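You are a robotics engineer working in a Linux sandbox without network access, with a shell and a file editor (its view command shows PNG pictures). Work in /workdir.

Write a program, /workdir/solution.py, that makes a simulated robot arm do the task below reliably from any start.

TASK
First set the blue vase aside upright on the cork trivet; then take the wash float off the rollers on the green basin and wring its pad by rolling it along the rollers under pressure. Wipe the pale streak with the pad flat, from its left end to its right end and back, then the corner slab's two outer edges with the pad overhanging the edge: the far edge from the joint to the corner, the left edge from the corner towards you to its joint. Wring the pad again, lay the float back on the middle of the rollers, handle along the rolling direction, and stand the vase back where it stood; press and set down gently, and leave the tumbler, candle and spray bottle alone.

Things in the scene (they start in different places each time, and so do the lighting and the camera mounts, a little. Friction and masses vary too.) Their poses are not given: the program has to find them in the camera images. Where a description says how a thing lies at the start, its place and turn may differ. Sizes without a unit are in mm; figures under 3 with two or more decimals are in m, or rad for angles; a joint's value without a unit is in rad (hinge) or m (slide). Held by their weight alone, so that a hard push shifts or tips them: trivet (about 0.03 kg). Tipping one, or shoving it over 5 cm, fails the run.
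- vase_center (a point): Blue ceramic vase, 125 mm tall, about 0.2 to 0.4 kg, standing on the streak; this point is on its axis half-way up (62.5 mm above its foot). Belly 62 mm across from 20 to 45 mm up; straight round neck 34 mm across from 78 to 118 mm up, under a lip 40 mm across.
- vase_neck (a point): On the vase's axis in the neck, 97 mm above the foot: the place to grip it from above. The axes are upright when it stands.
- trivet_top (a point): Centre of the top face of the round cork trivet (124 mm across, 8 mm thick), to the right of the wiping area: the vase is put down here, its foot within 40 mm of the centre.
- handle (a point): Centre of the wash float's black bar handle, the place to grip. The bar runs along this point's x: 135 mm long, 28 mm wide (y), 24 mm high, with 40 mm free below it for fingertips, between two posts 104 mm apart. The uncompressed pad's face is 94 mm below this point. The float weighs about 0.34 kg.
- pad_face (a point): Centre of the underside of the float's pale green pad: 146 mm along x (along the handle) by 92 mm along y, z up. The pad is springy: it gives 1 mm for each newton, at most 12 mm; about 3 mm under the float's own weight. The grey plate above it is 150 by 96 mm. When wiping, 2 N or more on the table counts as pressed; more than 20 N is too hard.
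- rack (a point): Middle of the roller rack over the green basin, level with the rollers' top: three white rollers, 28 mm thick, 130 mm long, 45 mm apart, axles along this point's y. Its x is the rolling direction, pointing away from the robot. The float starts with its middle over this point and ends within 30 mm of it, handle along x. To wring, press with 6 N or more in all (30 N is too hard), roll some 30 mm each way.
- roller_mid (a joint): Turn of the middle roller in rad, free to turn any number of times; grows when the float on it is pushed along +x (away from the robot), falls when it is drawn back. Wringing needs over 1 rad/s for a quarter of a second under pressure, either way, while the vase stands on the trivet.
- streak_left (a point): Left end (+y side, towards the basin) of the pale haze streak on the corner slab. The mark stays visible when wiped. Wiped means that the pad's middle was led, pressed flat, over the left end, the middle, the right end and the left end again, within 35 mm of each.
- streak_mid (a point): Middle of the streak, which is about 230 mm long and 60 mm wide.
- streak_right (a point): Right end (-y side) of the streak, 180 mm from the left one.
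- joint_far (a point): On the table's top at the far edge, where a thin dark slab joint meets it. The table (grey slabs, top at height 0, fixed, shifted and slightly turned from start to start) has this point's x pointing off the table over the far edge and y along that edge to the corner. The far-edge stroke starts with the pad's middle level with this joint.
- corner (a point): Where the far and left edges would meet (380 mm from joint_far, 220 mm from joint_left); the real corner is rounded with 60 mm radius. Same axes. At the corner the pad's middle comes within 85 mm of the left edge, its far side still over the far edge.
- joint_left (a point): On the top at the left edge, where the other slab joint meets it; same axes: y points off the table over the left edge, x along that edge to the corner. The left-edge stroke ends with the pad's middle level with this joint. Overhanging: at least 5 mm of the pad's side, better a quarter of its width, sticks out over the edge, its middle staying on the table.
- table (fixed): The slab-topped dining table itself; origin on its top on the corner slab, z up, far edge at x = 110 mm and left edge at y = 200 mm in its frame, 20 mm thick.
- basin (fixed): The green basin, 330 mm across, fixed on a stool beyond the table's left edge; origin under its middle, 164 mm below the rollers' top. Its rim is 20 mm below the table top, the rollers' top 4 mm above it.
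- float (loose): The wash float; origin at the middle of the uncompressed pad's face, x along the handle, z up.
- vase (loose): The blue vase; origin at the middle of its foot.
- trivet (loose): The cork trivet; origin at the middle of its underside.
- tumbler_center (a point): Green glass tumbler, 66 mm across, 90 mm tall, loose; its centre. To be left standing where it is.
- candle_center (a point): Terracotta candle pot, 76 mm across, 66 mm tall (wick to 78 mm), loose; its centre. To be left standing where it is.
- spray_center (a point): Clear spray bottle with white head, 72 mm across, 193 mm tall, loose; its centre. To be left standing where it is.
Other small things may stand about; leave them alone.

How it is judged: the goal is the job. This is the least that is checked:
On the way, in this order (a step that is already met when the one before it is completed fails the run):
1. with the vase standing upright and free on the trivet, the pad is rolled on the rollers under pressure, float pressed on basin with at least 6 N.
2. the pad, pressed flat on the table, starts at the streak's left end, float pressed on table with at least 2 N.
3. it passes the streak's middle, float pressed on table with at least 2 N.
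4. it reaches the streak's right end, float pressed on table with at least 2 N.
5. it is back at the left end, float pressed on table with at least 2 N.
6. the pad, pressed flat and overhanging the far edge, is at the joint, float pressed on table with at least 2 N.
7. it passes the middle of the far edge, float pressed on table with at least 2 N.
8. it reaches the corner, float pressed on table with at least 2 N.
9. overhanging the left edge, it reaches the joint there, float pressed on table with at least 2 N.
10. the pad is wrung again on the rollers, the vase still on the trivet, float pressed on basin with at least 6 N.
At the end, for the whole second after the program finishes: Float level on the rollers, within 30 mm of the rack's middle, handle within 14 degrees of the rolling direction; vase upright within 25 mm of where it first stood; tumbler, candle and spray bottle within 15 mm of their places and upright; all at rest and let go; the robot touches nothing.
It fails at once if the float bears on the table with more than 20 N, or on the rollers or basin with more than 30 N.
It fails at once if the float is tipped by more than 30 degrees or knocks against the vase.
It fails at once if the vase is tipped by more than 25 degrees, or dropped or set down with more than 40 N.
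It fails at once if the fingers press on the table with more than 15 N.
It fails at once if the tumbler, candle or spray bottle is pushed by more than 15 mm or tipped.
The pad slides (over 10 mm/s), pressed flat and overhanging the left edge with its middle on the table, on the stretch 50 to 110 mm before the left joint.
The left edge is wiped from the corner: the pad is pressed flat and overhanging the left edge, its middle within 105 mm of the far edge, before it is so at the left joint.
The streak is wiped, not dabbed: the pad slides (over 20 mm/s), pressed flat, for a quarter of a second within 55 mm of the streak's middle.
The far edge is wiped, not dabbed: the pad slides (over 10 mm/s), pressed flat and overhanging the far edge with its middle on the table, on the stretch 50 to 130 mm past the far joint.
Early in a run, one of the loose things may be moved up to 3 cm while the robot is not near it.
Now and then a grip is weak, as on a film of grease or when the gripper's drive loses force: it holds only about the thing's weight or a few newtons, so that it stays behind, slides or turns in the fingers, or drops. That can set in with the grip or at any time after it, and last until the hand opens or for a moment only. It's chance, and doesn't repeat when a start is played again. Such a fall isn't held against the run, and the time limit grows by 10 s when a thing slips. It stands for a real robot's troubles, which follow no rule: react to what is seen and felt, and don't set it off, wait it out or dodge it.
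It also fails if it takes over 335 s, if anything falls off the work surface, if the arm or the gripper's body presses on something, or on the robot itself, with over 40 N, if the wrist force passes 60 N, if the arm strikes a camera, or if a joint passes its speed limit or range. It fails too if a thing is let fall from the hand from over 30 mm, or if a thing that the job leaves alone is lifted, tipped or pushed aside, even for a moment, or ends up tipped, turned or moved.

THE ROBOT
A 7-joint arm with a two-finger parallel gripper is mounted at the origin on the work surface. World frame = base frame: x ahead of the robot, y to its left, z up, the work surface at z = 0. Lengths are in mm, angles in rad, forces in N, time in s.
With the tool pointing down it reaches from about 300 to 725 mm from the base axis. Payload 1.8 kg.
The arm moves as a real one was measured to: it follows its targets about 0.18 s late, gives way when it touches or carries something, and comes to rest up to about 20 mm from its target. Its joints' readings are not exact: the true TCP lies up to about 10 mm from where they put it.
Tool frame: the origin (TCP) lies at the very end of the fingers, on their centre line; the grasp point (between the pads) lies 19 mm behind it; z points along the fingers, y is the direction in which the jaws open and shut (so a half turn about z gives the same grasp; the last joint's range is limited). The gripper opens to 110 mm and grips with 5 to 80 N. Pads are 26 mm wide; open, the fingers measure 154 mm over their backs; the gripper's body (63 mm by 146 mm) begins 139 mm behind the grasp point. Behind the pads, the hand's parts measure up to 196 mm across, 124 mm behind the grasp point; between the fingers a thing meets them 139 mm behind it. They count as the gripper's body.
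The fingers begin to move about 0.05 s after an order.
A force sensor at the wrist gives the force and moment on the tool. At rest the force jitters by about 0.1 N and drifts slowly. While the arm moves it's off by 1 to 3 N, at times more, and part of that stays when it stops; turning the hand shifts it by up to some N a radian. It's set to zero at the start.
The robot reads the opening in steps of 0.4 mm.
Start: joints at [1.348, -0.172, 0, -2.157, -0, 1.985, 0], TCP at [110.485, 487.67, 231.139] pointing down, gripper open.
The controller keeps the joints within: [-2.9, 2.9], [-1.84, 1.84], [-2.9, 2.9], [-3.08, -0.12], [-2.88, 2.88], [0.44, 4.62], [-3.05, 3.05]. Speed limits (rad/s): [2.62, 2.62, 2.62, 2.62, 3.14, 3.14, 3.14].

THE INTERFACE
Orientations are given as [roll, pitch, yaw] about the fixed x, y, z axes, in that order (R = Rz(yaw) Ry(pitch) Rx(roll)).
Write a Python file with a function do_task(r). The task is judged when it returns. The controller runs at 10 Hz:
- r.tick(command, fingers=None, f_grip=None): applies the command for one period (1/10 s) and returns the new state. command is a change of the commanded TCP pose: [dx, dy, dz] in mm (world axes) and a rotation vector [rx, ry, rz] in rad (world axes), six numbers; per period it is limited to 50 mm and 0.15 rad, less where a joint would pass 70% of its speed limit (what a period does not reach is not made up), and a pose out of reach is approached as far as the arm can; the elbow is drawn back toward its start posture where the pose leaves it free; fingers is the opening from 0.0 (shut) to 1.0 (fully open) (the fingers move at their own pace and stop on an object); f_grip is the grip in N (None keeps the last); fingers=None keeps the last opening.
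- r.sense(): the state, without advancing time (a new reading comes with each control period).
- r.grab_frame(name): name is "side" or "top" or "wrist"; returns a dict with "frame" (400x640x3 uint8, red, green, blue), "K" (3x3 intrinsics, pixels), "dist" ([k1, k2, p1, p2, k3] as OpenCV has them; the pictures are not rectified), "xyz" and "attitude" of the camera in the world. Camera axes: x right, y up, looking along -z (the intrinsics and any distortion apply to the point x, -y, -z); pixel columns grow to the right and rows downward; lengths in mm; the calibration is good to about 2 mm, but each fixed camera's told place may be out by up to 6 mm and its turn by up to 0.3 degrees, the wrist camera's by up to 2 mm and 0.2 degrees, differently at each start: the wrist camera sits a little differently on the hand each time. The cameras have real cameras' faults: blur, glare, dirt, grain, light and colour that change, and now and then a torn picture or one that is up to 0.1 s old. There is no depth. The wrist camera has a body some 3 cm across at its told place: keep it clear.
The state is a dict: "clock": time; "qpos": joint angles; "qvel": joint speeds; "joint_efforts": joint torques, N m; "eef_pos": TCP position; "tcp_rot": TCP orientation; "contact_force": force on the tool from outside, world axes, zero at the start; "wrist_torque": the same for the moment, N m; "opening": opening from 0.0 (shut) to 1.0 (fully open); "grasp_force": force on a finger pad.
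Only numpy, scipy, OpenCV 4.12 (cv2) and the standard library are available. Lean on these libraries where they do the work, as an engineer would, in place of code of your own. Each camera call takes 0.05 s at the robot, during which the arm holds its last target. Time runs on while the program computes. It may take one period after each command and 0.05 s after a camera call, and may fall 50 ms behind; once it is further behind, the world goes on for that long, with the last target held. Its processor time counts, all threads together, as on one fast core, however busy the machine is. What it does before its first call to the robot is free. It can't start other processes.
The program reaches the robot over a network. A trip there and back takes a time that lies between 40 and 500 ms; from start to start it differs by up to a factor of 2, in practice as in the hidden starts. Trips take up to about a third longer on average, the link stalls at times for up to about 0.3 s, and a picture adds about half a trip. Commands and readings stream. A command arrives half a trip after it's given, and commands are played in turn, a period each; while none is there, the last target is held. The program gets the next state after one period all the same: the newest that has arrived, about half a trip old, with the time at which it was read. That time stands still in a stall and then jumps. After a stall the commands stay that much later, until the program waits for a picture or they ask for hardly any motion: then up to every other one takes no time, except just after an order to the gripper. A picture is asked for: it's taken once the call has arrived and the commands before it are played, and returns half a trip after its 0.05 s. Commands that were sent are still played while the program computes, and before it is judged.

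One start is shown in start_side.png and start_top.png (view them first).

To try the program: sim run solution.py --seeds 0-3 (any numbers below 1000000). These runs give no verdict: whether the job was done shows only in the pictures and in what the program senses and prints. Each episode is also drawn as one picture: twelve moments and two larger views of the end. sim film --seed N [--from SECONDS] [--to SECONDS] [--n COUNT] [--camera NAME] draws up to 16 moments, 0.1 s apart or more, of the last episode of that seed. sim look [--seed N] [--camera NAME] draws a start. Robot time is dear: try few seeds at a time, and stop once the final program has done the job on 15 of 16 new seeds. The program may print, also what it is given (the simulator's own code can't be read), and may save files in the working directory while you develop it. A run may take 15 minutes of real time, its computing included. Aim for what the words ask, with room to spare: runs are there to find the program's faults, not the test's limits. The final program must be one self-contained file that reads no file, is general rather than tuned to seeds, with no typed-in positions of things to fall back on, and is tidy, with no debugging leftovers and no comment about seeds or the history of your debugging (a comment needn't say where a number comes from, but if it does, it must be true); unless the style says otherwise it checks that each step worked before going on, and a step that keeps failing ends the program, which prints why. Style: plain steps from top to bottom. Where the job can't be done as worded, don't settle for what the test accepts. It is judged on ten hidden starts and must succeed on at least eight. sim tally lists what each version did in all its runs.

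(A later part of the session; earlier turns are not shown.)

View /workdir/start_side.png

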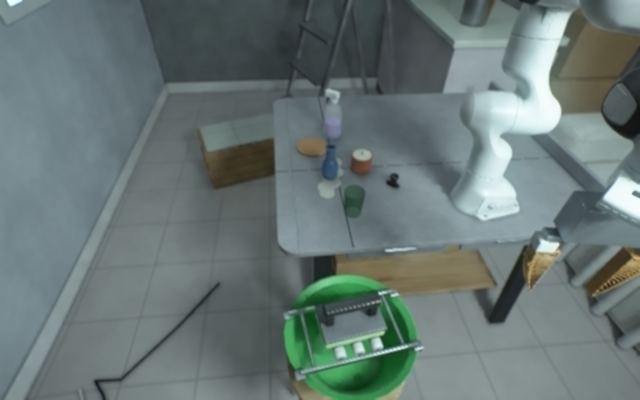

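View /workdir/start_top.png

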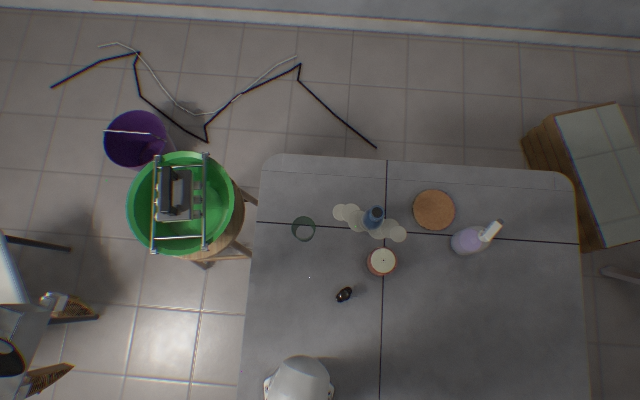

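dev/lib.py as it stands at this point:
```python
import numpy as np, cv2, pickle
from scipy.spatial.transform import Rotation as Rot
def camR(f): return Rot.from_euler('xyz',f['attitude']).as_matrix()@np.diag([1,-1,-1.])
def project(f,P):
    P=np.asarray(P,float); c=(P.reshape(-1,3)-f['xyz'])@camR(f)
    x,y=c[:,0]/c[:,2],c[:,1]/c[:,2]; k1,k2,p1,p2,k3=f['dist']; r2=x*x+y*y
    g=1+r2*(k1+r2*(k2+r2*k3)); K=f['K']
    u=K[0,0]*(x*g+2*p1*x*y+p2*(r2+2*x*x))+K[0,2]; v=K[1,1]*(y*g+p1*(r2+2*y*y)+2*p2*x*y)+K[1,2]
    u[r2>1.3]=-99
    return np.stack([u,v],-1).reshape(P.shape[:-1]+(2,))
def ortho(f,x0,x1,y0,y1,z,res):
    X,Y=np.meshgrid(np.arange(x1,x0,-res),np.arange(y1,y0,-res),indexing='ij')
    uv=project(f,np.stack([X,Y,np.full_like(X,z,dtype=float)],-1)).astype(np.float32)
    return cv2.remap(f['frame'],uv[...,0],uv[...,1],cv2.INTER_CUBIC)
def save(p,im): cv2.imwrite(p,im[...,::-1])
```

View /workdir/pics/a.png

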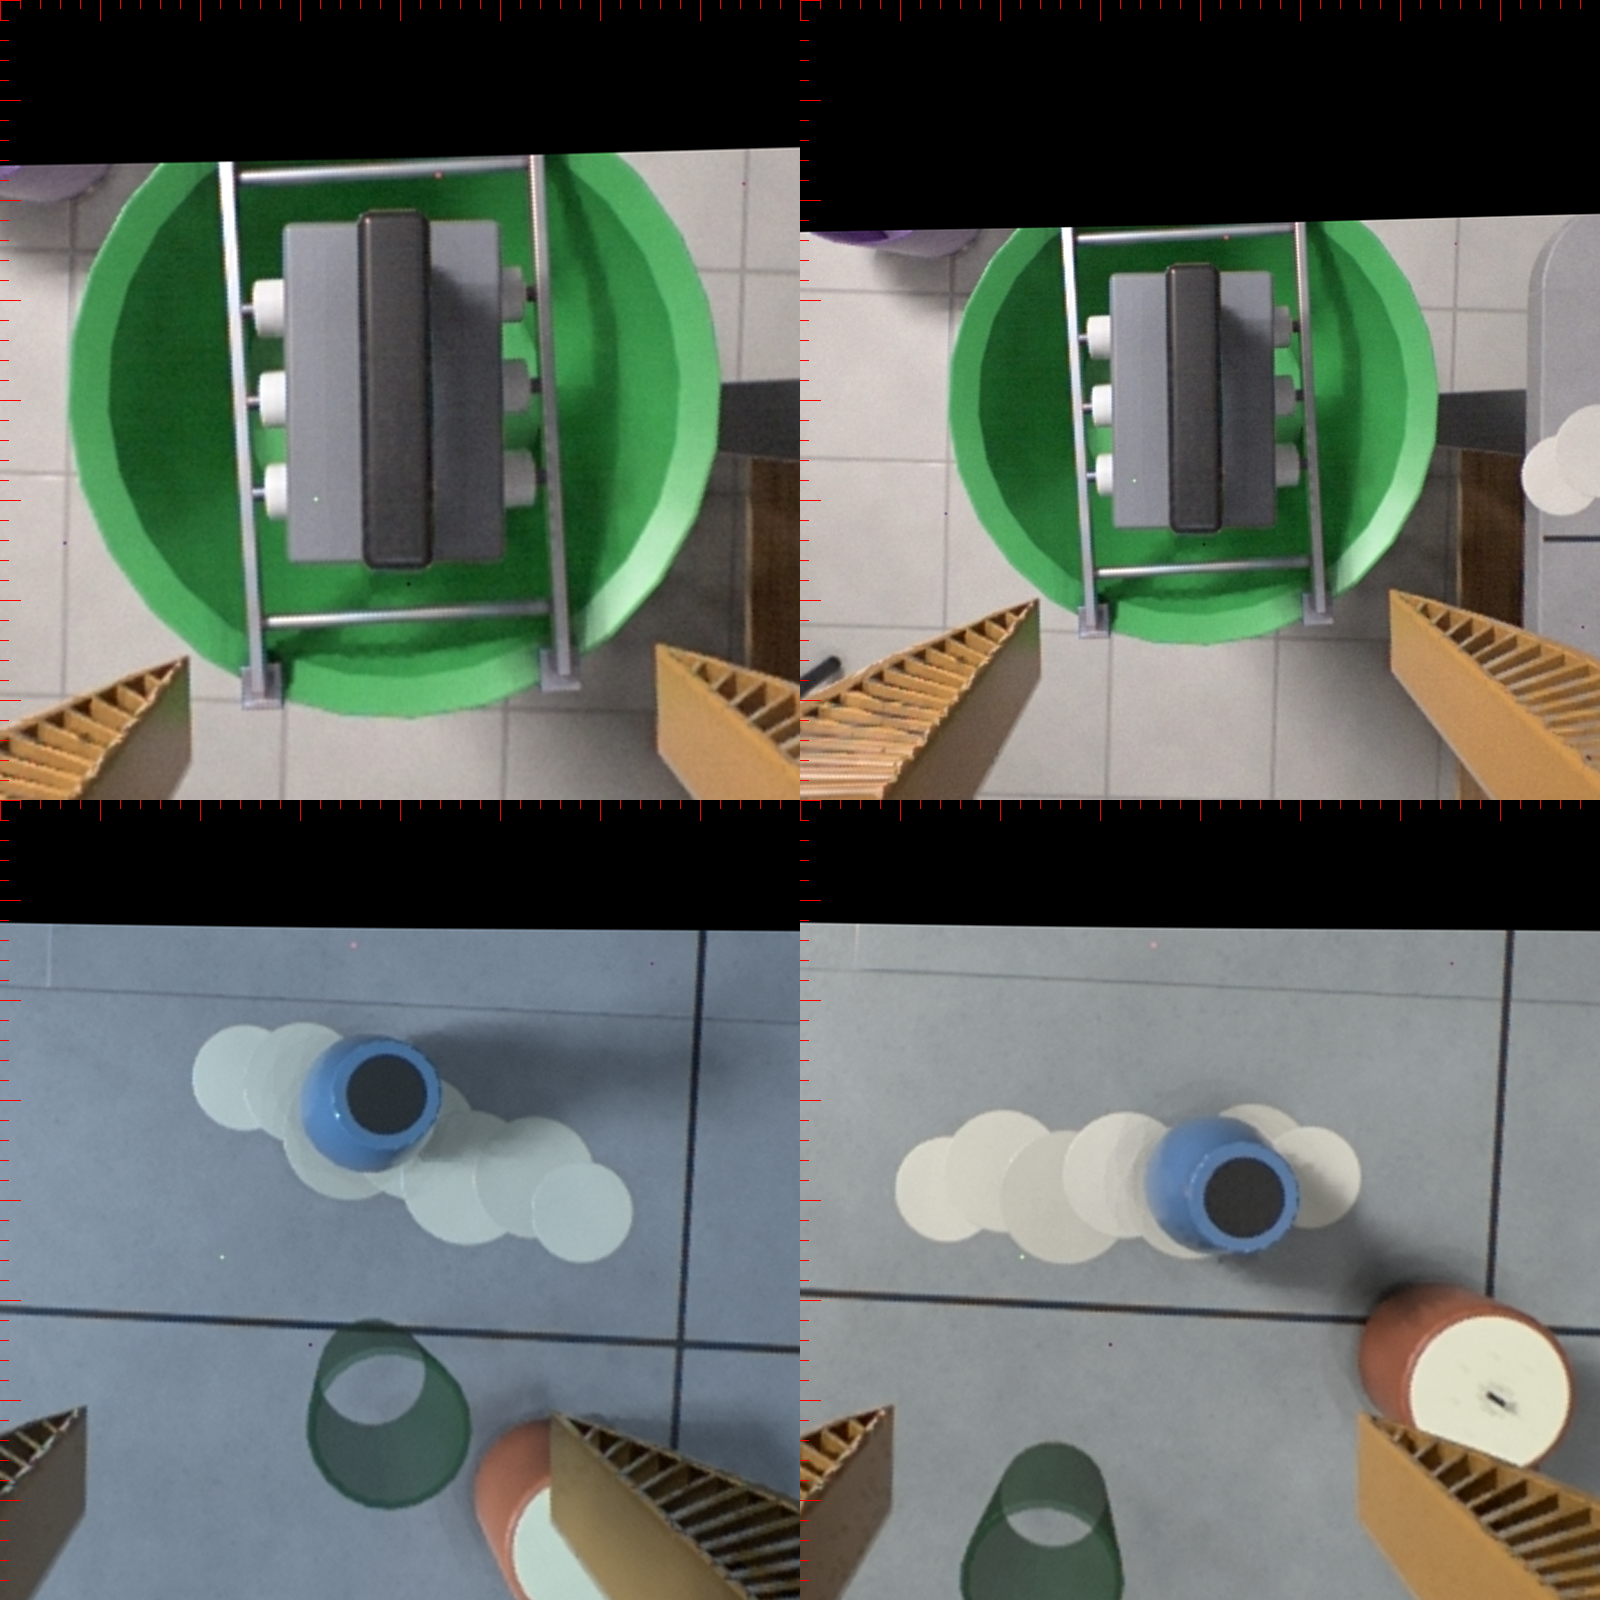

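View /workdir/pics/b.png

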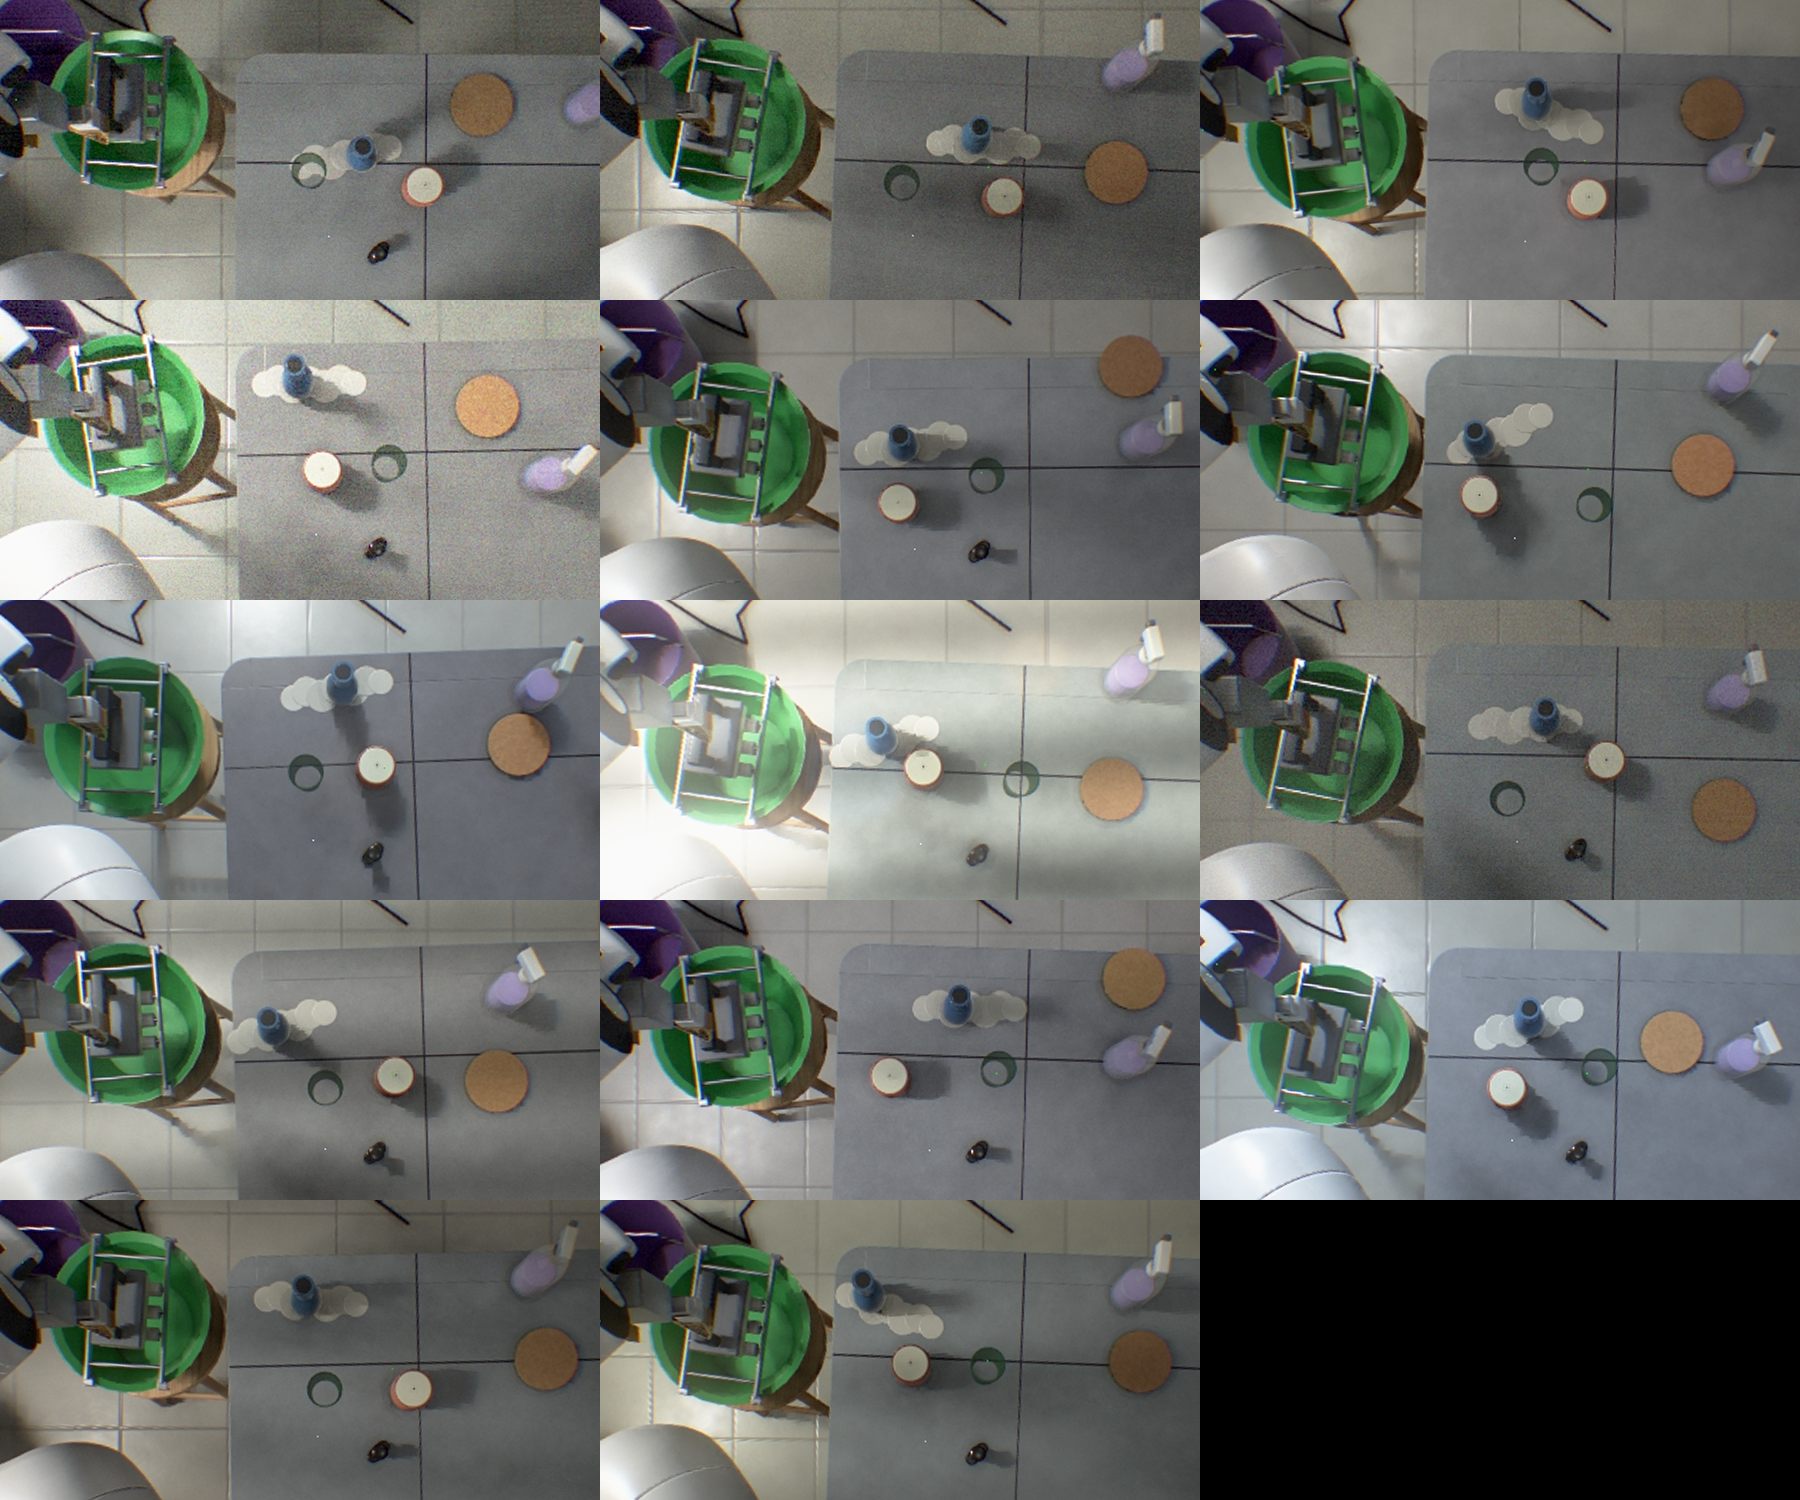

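```bash
cd /workdir; cat > dev/vision.py <<'E'
import cv2
import numpy as np
from scipy import ndimage
from scipy.optimize import least_squares
from scipy.spatial.transform import Rotation

cv2.setNumThreads(1)

# Table frame: the outer edges and the slab joints.
FAR_EDGE, LEFT_EDGE, CORNER_RADIUS = 110.0, 200.0, 60.0
JOINT_X, JOINT_Y = FAR_EDGE - 220.0, LEFT_EDGE - 380.0

# Round things: outline as (height, radius), radius of the unlike top, and the weights of
# log red, green and blue that bring the body out against the grey table.
ROUND = {
    "vase": ([(0, 22), (20, 31), (45, 31), (78, 17), (118, 17), (119, 20), (125, 20)], 14.5, (-1, .3, .7)),
    "trivet": ([(0, 62), (8, 62)], 0, (.8, .2, -1)),
    "tumbler": ([(0, 27), (90, 33)], 0, (-.7, 1, -.3)),
    "candle": ([(0, 35), (66, 38)], 34, (1, -.7, -.3)),
    "spray": ([(0, 30), (60, 30)], 0, (.3, -1, .7)),
}


class Failure(Exception):
    """A step cannot be done."""


def rot2(angle):
    c, s = np.cos(angle), np.sin(angle)
    return np.array([[c, -s], [s, c]])


def place(frame, local):
    """Points (x, y) or poses (x, y, yaw) given in a frame (x, y, yaw), in the frame's parent."""
    out = np.array(local, float)
    out[..., :2] = out[..., :2] @ rot2(frame[2]).T + frame[:2]
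    out[..., 2:] += frame[2]
    return out


def inverse(frame):
    return np.r_[-np.asarray(frame[:2]) @ rot2(frame[2]), -frame[2]]


class Picture:
    """A calibrated picture, kept as log colours so that light and tint become mere offsets."""

    def __init__(self, shots):
        shot = shots[-1]
        self.rgb = np.median([s["frame"] for s in shots], axis=0).astype(np.float32)
        self.log = np.log(self.rgb + 10)
        self.K, self.dist, self.eye = shot["K"], shot["dist"], np.array(shot["xyz"], float)
        self.axes = Rotation.from_euler("xyz", shot["attitude"]).as_matrix() * [1, -1, -1]

    def rectify(self, frame, half, z, res):
        """The plane at height z around a frame (x, y, yaw); rows run along its x, columns along its y."""
        n = np.ceil(np.divide(half, res)).astype(int)
        grid = np.eye(3)
        grid[:2, :2] = res * rot2(frame[2])[:, ::-1]
        grid[:2, 2] = place(frame, -n * res) - self.eye[:2]
        grid[2, 2] = z - self.eye[2]
        to_grid = np.linalg.inv(self.axes.T @ grid)
        u, v = cv2.initUndistortRectifyMap(self.K, self.dist, to_grid, np.eye(3),
                                           (2 * n[1] + 1, 2 * n[0] + 1), cv2.CV_32FC1)
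        return cv2.remap(self.log, u, v, cv2.INTER_LINEAR, borderMode=cv2.BORDER_REPLICATE)


def peak(values, i):
    """Sub-sample position of the maximum at index i."""
    if not 0 < i < len(values) - 1:
        return float(i)
    a, b, c = values[i - 1:i + 2]
    return i + 0.5 * (a - c) / min(a - 2 * b + c, -1e-9)


def match(picture, guess, reach, z, res, feature, shape, size, contrast, turns=(0.0,)):
    """Pose near guess at which a flat shape(x, y) fits feature(plane) best, and a score up to 1."""
    n = np.ceil(np.divide(size, res)).astype(int)
    x, y = res * np.mgrid[-n[0]:n[0] + 1, -n[1]:n[1] + 1]
    template = cv2.GaussianBlur(shape(x, y).astype(np.float32), (0, 0), 0.8)
    found = []
    for turn in turns:
        frame = np.add(guess, [0, 0, turn])
        plane = feature(picture.rectify(frame, np.add(size, reach), z, res)).astype(np.float32)
        gain = cv2.matchTemplate(plane, template, cv2.TM_CCOEFF) / (template.var() * template.size)
        score = cv2.matchTemplate(plane, template, cv2.TM_CCOEFF_NORMED) * np.clip(gain / contrast, 0, 1)
        i, j = np.unravel_index(score.argmax(), score.shape)
        shift = np.array([peak(score[:, j], i), peak(score[i], j)]) - (np.array(score.shape) - 1) / 2
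        found.append((*place(frame, res * shift), frame[2], score[i, j]))
    found = np.array(found)
    best = peak(found[:, 3], found[:, 3].argmax())
    pose = [np.interp(best, range(len(found)), column) for column in found.T[:3]]
    return np.array(pose), found[:, 3].max()


def soft(depth):
    """1 inside a shape and 0 outside, from the depth in mm inside its outline."""
    return np.clip(0.5 + depth / 2, 0, 1)


def fan(limit, step):
    return np.radians(np.arange(-limit, limit + step / 2, step))


def tint(weights, low=-9.0, high=9.0):
    """Feature: a mix of the log colours, relative to the background."""
    def feature(plane):
        mix = plane @ np.float32(weights)
        return np.clip(mix - np.median(mix[::4, ::4]), low, high)
    return feature


def find_round(picture, name, guess, reach, foot=0.0):
    """Where an upright round thing stands, by its silhouette as this camera would see it."""
    outline, cap, weights = ROUND[name]
    heights, radii = np.transpose(outline)
    levels = np.linspace(0, heights[-1], 16)
    z = foot + heights[-1] / 2
    scales = (picture.eye[2] - z) / (picture.eye[2] - foot - levels)
    rings = np.interp(levels, heights, radii) * scales
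    spot = np.array(guess[:2], float)
    for span, res in ((reach, 3.0), (15, 1.5), (6, 1.0)):
        lean = np.outer(scales - 1, spot - picture.eye[:2])

        def shape(x, y):
            away = np.hypot(x - lean[:, :1, None], y - lean[:, 1:, None])
            body = soft((rings[:, None, None] - away).max(axis=0))
            if name == "tumbler":  # clear where one looks through its mouth and its bottom
                return body - soft(np.minimum(rings[0] - away[0], rings[-1] - away[-1]) - 2)
            return body - soft(cap * scales[-1] - away[-1] - 1e3 * (cap == 0))

        size = np.abs(lean).max(axis=0) + rings.max() + 10
        pose, score = match(picture, [*spot, 0], span, z, res, tint(weights, -0.05, 0.5), shape, size, 0.1)
        spot = pose[:2]
    return spot, score


def dark_lines(plane):
    grey = cv2.GaussianBlur(plane.mean(axis=2), (0, 0), 0.7)
    return np.minimum(cv2.morphologyEx(grey, cv2.MORPH_BLACKHAT, np.ones((5, 5))), 0.4)


def find_table(picture):
    """The table's frame, from the cross of its two dark joints in the whole work area."""
    def cross(x, y):
        return np.maximum(soft(2.5 - abs(x - JOINT_X + 110)) * (y < LEFT_EDGE - 20+100), soft(2.5 - abs(y)))
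    def cross(x, y):
        return np.maximum(soft(2.5 - abs(x)), soft(2.5 - abs(y)))
    pose, score = match(picture, [450, 0, 0], (200, 350), 0, 3.0, dark_lines, cross, (200, 250), 0.1, fan(12, 1))
    return place(pose, [-JOINT_X, -JOINT_Y, 0]), score


def fit_table(picture, table, z=0.0, free_z=True):
    """Refine the table's frame and height on its joints and edges; also the share of samples that fit."""
    lines = [(0, JOINT_X, range(-260, 190, 20), True), (1, JOINT_Y, range(-200, 100, 20), True),
             (0, FAR_EDGE, range(-260, 130, 20), False), (1, LEFT_EDGE, range(-200, 40, 20), False)]
    for width in (24, 6):
        plane = picture.rectify(table, (300, 300), z, 1.0).mean(axis=2)
        seen, axis_of, level_of = [], [], []
        for axis, level, stations, is_joint in lines:
            along = ndimage.uniform_filter1d(plane, 19, axis=1 - axis)
            response = ndimage.gaussian_filter1d(along, 2.0 if is_joint else 1.5, axis, order=2 if is_joint else 1)
            response = np.moveaxis(5 * response if is_joint else abs(response), axis, 0)
            for station in stations:
                profile = response[int(level) + 300 - width:int(level) + 301 + width, station + 300]
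                if profile.max() > (0.08 if is_joint else 0.008):
                    across = level - width + peak(profile, profile.argmax())
                    seen.append((across, station) if axis == 0 else (station, across))
                    axis_of.append(axis)
                    level_of.append(level)
        rays = (place(table, np.reshape(seen, (-1, 2))) - picture.eye[:2]) / (picture.eye[2] - z)

        def misfit(p):
            local = place(inverse(p[:3]), picture.eye[:2] + rays * (picture.eye[2] - p[3]))
            return np.r_[local[range(len(seen)), axis_of] - level_of, (p[3] - z) * (0.05 if free_z else 1e3)]

        fit = least_squares(misfit, [*table, z], loss="cauchy", f_scale=width / 8, x_scale=[1, 1, 0.005, 1])
        table, z = fit.x[:3], fit.x[3]
    good = abs(fit.fun[:-1]) < 1.5
    return table, z, [int((good & (np.array(level_of) == line[1])).sum()) for line in lines]


def find_streak(picture, table):
    """Pose of the streak's middle, y towards its left end."""
    def pale(plane):
        grey = plane.mean(axis=2)
        light = cv2.medianBlur(np.uint8(grey * 45), 61 ) / np.float32(45)
        return np.clip(grey - light, 0, 0.3)
    def bar(x, y):
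        return soft(30 - np.hypot(x, np.maximum(abs(y) - 86, 0)))
    pose, score = match(picture, place(table, [0, 10, 0]), (130, 150), 0, 3.0, pale, bar, (48, 134), 0.08, fan(45, 3))
    return pose, score


def find_basin(picture):
    def disc(x, y):
        return soft(163 - np.hypot(x, y))
    return match(picture, [400, 300, 0], (350, 400), -20, 4.0, tint((-.5, 1, -.5), 0, .3), disc, (190, 190), 0.1)


def find_rack(picture, guess, z=0.0):
    def frame(x, y):
        rails = np.maximum(soft(4 - abs(abs(y) - 75)), soft(4 - abs(abs(x) - 111)) * (abs(y) < 75))
        return -rails
    def bars(plane):
        green = np.clip(plane @ np.float32((-.5, 1, -.5)), 0, .4)
        return -cv2.morphologyEx(green, cv2.MORPH_BLACKHAT, np.ones((11, 11)))
    return match(picture, guess, 25, z - 10, 1.5, bars, frame, (122, 86), 0.1, fan(30, 1.5))


def find_handle(picture, guess, reach, z, turns, res=1.0):
    def bar(x, y):
        return -soft(np.minimum(67.5 - abs(x), 14 - abs(y)))
    def bright(plane):
        return plane.max(axis=2)
    return match(picture, guess, reach, z, res, bright, bar, (72, 26), 0.15, turns)
E
cat > dev/t1.py <<'E'
import sys,glob,time; sys.path.insert(0,'/workdir/dev')
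from lib import *
from vision import *
np.set_printoptions(suppress=True,linewidth=200,precision=1)
D=[pickle.load(open(p,'rb')) for p in sorted(glob.glob('/workdir/data/p2_*'))]
for d in D:
    t0=time.time()
    top=Picture([d[3][1]]); w1=Picture([d[2][1]]); w2=Picture([d[4][1]])
    T,s=find_table(top); T,_,n=fit_table(top,T,0,False); t1=time.time()
    W,z,m=fit_table(w2,T)
    k=np.array([1,1,57.3])
    print('table',T*k,round(s,2),n,'wrist-top',(W-T)*k,round(z,1),m,round(t1-t0,2))
    o=''
    for name in ROUND:
        p,s=find_round(top,name,place(T,[-80,-160]),(200,380)); pt=place(inverse(T),p)
        q,s2=find_round(w2,name,place(W,pt),15,z)
        o+=f' {name} {pt} {s:.2f} d{place(inverse(W),q)-pt} {s2:.2f}'
    print(o,round(time.time()-t1,2)); t1=time.time()
    p,s=find_streak(top,T); q,s2=find_streak(w2,W); print('  streak',place(inverse(T),p)*k,round(s,2),place(inverse(W),q)*k,round(s2,2),round(time.time()-t1,2))
    top0=Picture([d[0][1]]); b,s=find_basin(top0); rk,s1=find_rack(w1,b,z); h,s2=find_handle(w1,rk,40,z+106,fan(20,2)); rt,s3=find_rack(top0,b)
    print('  basin',b*k,round(s,2),'rack',rk*k,round(s1,2),'top',rt*k,round(s3,2),'handle',place(inverse(rk),h)*k,round(s2,2))
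E
python3 dev/t1.py
```

```text
table [534.1 -21.3  -0.4] 0.68 [16, 11, 15, 9] wrist-top [11.9 -8.6 -1.9] 8.7 [15, 11, 0, 8] 0.22
 vase [-97.2 -49.3] 0.88 d[-2.8  0.7] 0.90 trivet [   8.1 -289.9] 0.98 d[-0.  -5.3] 0.47 tumbler [-134.5   49.4] 0.54 d[-2.6 -0.9] 0.80 candle [-159.1 -168.2] 0.86 d[-1.4  2. ] 0.50 spray [   5.1 -488.8] 0.92 d[13.4 15.5] 0.05 0.13
  streak [ -69.5 -176.1   20.5] 0.48 [ -77.7 -172.9   18.6] 0.57 0.1
  basin [534.7 402.9   0. ] 0.7 rack [552.  403.4  -5.1] 0.73 top [534.8 403.7  -3.7] 0.69 handle [ 2.3 -5.3  1.8] 0.78
table [535.2 -21.1  -1.9] 0.67 [23, 13, 17, 8] wrist-top [  1.4 -10.9  -1.9] 7.4 [23, 10, 1, 6] 0.19
 vase [-62.3 -78.3] 0.89 d[-2.7  1. ] 0.93 trivet [-118.6 -362.9] 0.98 d[ 0.7 -6.5] 0.36 tumbler [-161.1   60.5] 0.79 d[-1.6 -0.9] 0.75 candle [-179.3 -134.1] 0.85 d[2.5 2.2] 0.42 spray [  77.9 -363.9] 0.91 d[-7.1 35.6] 0.10 0.13
  streak [-121.4  -81.9  -40.1] 0.54 [-89.2 -94.  -15.4] 0.46 0.1
  basin [515.8 408.2   0. ] 0.7 rack [519.8 405.  -11.9] 0.85 top [515.4 408.9 -10.3] 0.72 handle [-5.8 -3.3  0.7] 0.59
table [537.7  -4.5  -1.1] 0.76 [23, 15, 20, 5] wrist-top [11.1 -8.2 -1.8] 7.7 [23, 13, 0, 8] 0.19
 vase [ -1.  -17.8] 0.87 d[-1.5  0.9] 0.88 trivet [   0.5 -366. ] 0.98 d[-0.6 -9.1] 0.34 tumbler [-131.   -29.3] 0.92 d[-2.  1.] 0.92 candle [-187.3 -119.5] 0.87 d[2.3 1.1] 0.55 spray [-119.4 -394.1] 0.72 d[ 0.5 -4.6] 0.67 0.12
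  streak [-21.4 -42.3 -19.6] 0.6 [-21.5 -43.2 -18.9] 0.6 0.1
  basin [481.5 406.2   0. ] 0.72 rack [496.3 409.4   5.9] 0.86 top [480.9 406.1   7.2] 0.74 handle [ 0.8 -3.   1. ] 0.57
table [553.5 -19.7   1.1] 0.74 [21, 15, 13, 6] wrist-top [  3.6 -12.7  -1.6] 8.7 [23, 14, 0, 6] 0.19
 vase [28.1 73. ] 0.87 d[-2.6  0.9] 0.87 trivet [ -23.3 -303.2] 0.98 d[ 2.4 -6.6] 0.39 tumbler [-143.1  -98.6] 0.53 d[0.1 2.2] 0.32 candle [-151.1   27.1] 0.84 d[0.5 0.5] 0.89 spray [-165.9 -403.8] 0.86 d[ 3. 36.] 0.01 0.12
  streak [34.8 51.8  0.6] 0.59 [36.  51.4  0.4] 0.49 0.1
  basin [525.3 411.3   0. ] 0.7 rack [532.4 407.6   7.9] 0.8 top [525.2 410.9   8.9] 0.71 handle [-9.4 -1.2 -2.8] 0.66
table [524.1 -27.5   0.4] 0.73 [23, 15, 16, 7] wrist-top [ 8.6 -4.3 -1.8] 8.3 [23, 14, 0, 7] 0.19
 vase [-67.6  72.2] 0.85 d[-3.5 -0.8] 0.88 trivet [  88.7 -380.8] 0.98 d[-0.1 27.2] 0.02 tumbler [-134.3  -87.4] 0.85 d[-1.3  1.8] 0.11 candle [-182.7   79.3] 0.85 d[ 1.1 -1.5] 0.85 spray [ -62.4 -393. ] 0.89 d[10.3 36.3] 0.04 0.13
  streak [-55.2  57.9  11. ] 0.51 [-170.7  -37.   -42.6] 0.51 0.1
  basin [469.5 397.7   0. ] 0.7 rack [480.5 403.   -9.4] 0.85 top [468.2 398.5  -7.7] 0.79 handle [ 1.1 -5.8  0.4] 0.68
table [527.8   1.4  -1.7] 0.73 [23, 15, 20, 10] wrist-top [ 10.9 -12.   -1.6] 8.1 [22, 12, 0, 7] 0.19
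 vase [-66.   86.4] 0.84 d[-3.3  1.1] 0.90 trivet [ -98.4 -358.3] 0.98 d[ 1.9 -7. ] 0.41 tumbler [-189.3 -136.7] 0.89 d[-21.9  27.3] 0.51 candle [-175.7   78.3] 0.83 d[1.  1.8] 0.68 spray [  64.  -394.6] 0.93 d[-1.1 36. ] 0.02 0.13
  streak [-44.4  49.4  25.1] 0.63 [  1.6 -31.   36.2] 0.54 0.1
  basin [489.  401.2   0. ] 0.72 rack [501.2 399.4 -10.4] 0.85 top [490.3 402.   -9.6] 0.66 handle [2.2 1.9 0.3] 0.71
table [530.    7.7   2.1] 0.6 [18, 15, 20, 7] wrist-top [ 15.1 -17.1  -1.7] 7.9 [20, 13, 0, 6] 0.21
 vase [ 35.9 -42.6] 0.88 d[-3.3  2. ] 0.88 trivet [ -84.  -390.6] 0.98 d[-2.1 -8.6] 0.60 tumbler [-134.4   32.2] 0.93 d[-3.4  0.8] 0.96 candle [-124.9 -100.3] 0.88 d[-0.9  1.8] 0.69 spray [  18.4 -419.6] 0.91 d[-23.5 -12.1] 0.08 0.12
  streak [ 41.7 -31.7   8.6] 0.67 [ 42.9 -32.    8.8] 0.61 0.1
  basin [480.4 410.3   0. ] 0.71 rack [497.  403.3  -3.6] 0.84 top [480.6 409.8  -2.7] 0.8 handle [-8.  -5.3  0.3] 0.86
table [517.7 -15.6  -2. ] 0.66 [18, 15, 19, 3] wrist-top [ 15.2 -10.4  -2. ] 7.6 [19, 13, 5, 7] 0.19
 vase [-52.9  99.4] 0.84 d[-3.  -0.3] 0.86 trivet [-133.2 -359.8] 0.98 d[ 6.3 -9.7] 0.19 tumbler [-129.2 -172.8] 0.53 d[8.9 1.6] 0.62 candle [-111.4   14.2] 0.86 d[-0.7  0.2] 0.79 spray [  85.6 -373.5] 0.93 d[-14.5  -1.4] 0.02 0.13
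  streak [-89.8  94.4  -9.6] 0.57 [-177.1  -46.   -35.3] 0.46 0.1
  basin [465.1 408.4   0. ] 0.69 rack [483.8 408.3 -10.1] 0.84 top [464.6 409.4  -8.4] 0.7 handle [ 2.1 -0.4  0.1] 0.66
table [551.   -1.6  -1.1] 0.65 [20, 12, 11, 9] wrist-top [  6.1 -14.8  -1.8] 8.6 [19, 10, 0, 8] 0.19
 vase [-44.3 -37.1] 0.88 d[-3.  1.] 0.90 trivet [-213.4 -396.9] 0.98 d[-33.5 -16.7] 0.05 tumbler [-205.9   29.6] 0.43 d[1.6 0.8] 0.94 candle [-126.9 -154.1] 0.84 d[-0.1  2.7] 0.66 spray [  10.1 -391.5] 0.89 d[-1.2 36. ] 0.04 0.13
  streak [-45.8   1.    5.1] 0.58 [-45.3   1.8   6. ] 0.58 0.1
  basin [471.2 413.5   0. ] 0.69 rack [480.3 408.6 -13. ] 0.83 top [471.3 413.1 -11.7] 0.72 handle [3.2 2.9 1.4] 0.59
table [542.8 -14.    1.9] 0.71 [23, 15, 20, 10] wrist-top [ 11.7 -15.5  -2. ] 7.4 [23, 14, 0, 8] 0.19
 vase [-51.6 117. ] 0.83 d[-2.9 -0.1] 0.89 trivet [-165.7 -321.9] 0.99 d[ 8.2 -9.1] 0.26 tumbler [-175.    18.3] 0.81 d[-2.1  0.6] 0.93 candle [-155.2 -114. ] 0.88 d[0.3 1.4] 0.60 spray [   3.2 -339.3] 0.91 d[-4.6 -5.5] 0.75 0.12
  streak [ -5.9 -12.1  13.5] 0.56 [-19.6 103.4   0.3] 0.52 0.1
  basin [507.3 409.2   0. ] 0.68 rack [523.9 403.1   3.5] 0.85 top [508.2 407.8   4.3] 0.77 handle [-13.3  -0.5  -2.7] 0.56
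table [549.1 -24.9  -1.8] 0.7 [23, 15, 20, 4] wrist-top [ 8.7 -7.3 -1.5] 6.5 [23, 14, 0, 7] 0.19
 vase [-19.4 -39.6] 0.87 d[-2.6  1.1] 0.91 trivet [  54.8 -388.4] 0.98 d[-37.1  18.7] 0.01 tumbler [-142.1 -118.7] 0.87 d[1.2 0.7] 0.42 candle [-160.6   85.2] 0.87 d[0.6 1.2] 0.81 spray [-108.4 -369.2] 0.74 d[ 1.1 -3.3] 0.74 0.12
  streak [ -8.5 -60.9   2.6] 0.39 [-22.1  30.6  31. ] 0.38 0.1
  basin [503.  396.5   0. ] 0.71 rack [512.5 399.2   6.3] 0.86 top [502.3 396.3   7.4] 0.74 handle [-3.7  3.  -0.3] 0.64
table [543.1  -5.8  -1.2] 0.66 [22, 15, 20, 3] wrist-top [ 13.  -11.1  -1.6] 6.1 [21, 13, 0, 8] 0.19
 vase [-39.9  -2.3] 0.87 d[-3.2  1.3] 0.87 trivet [ -72.3 -287.8] 0.99 d[-26.   11.3] 0.99 tumbler [-133.6 -136.9] 0.83 d[-0.6  1.2] 0.60 candle [-176.6   35.5] 0.85 d[0.9 1.3] 0.91 spray [-103.6 -408.1] 0.91 d[ 6.2 36.4] 0.12 0.12
  streak [-36.6  -0.7  19.9] 0.65 [-36.1  -0.6  19.9] 0.65 0.1
  basin [464.2 400.7   0. ] 0.68 rack [478.7 401.1 -12. ] 0.83 top [465.7 400.3 -11.3] 0.68 handle [-10.    3.9  -2. ] 0.67
table [531.   -3.8   1.1] 0.65 [23, 11, 8, 5] wrist-top [ 9.1 -6.5 -1.7] 7.7 [23, 12, 0, 6] 0.2
 vase [14.6 42.1] 0.84 d[-2.9  1.6] 0.84 trivet [-106.8 -433.8] 0.98 d[-5.9  0.8] 0.21 tumbler [-167.7    7.5] 0.87 d[-1.  1.] 0.91 candle [-167.6 -159.2] 0.87 d[0.1 2.8] 0.68 spray [  53.4 -402.5] 0.91 d[ -3.3 -36. ] 0.03 0.13
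  streak [13.7 32.9 -7.9] 0.5 [ 60.6 145.5 -45. ] 0.45 0.1
  basin [532.  398.6   0. ] 0.72 rack [542.9 400.4  -4.6] 0.8 top [531.3 398.7  -3. ] 0.76 handle [-8.3 -2.1 -1.1] 0.73
table [543.9 -15.4  -2.2] 0.69 [20, 15, 20, 2] wrist-top [14.9 -9.2 -1.4] 6.1 [21, 13, 0, 8] 0.2
 vase [  4.2 125.2] 0.83 d[-3.2  1.5] 0.83 trivet [-101.6 -415.7] 0.98 d[-6.3 -2.8] 0.55 tumbler [-133.  -108.3] 0.87 d[-0.9  1.2] 0.61 candle [-132.2   36.5] 0.83 d[-0.7  1.2] 0.83 spray [  35.3 -387.3] 0.94 d[ 0.  36.1] 0.02 0.13
  streak [-54.5  94.1   8.9] 0.57 [-44.5  92.5  -0.7] 0.62 0.1
  basin [506.8 397.3   0. ] 0.68 rack [521.9 401.1  -9. ] 0.84 top [505.3 398.9  -7.5] 0.7 handle [ 2.1 -4.4  2.2] 0.61
```

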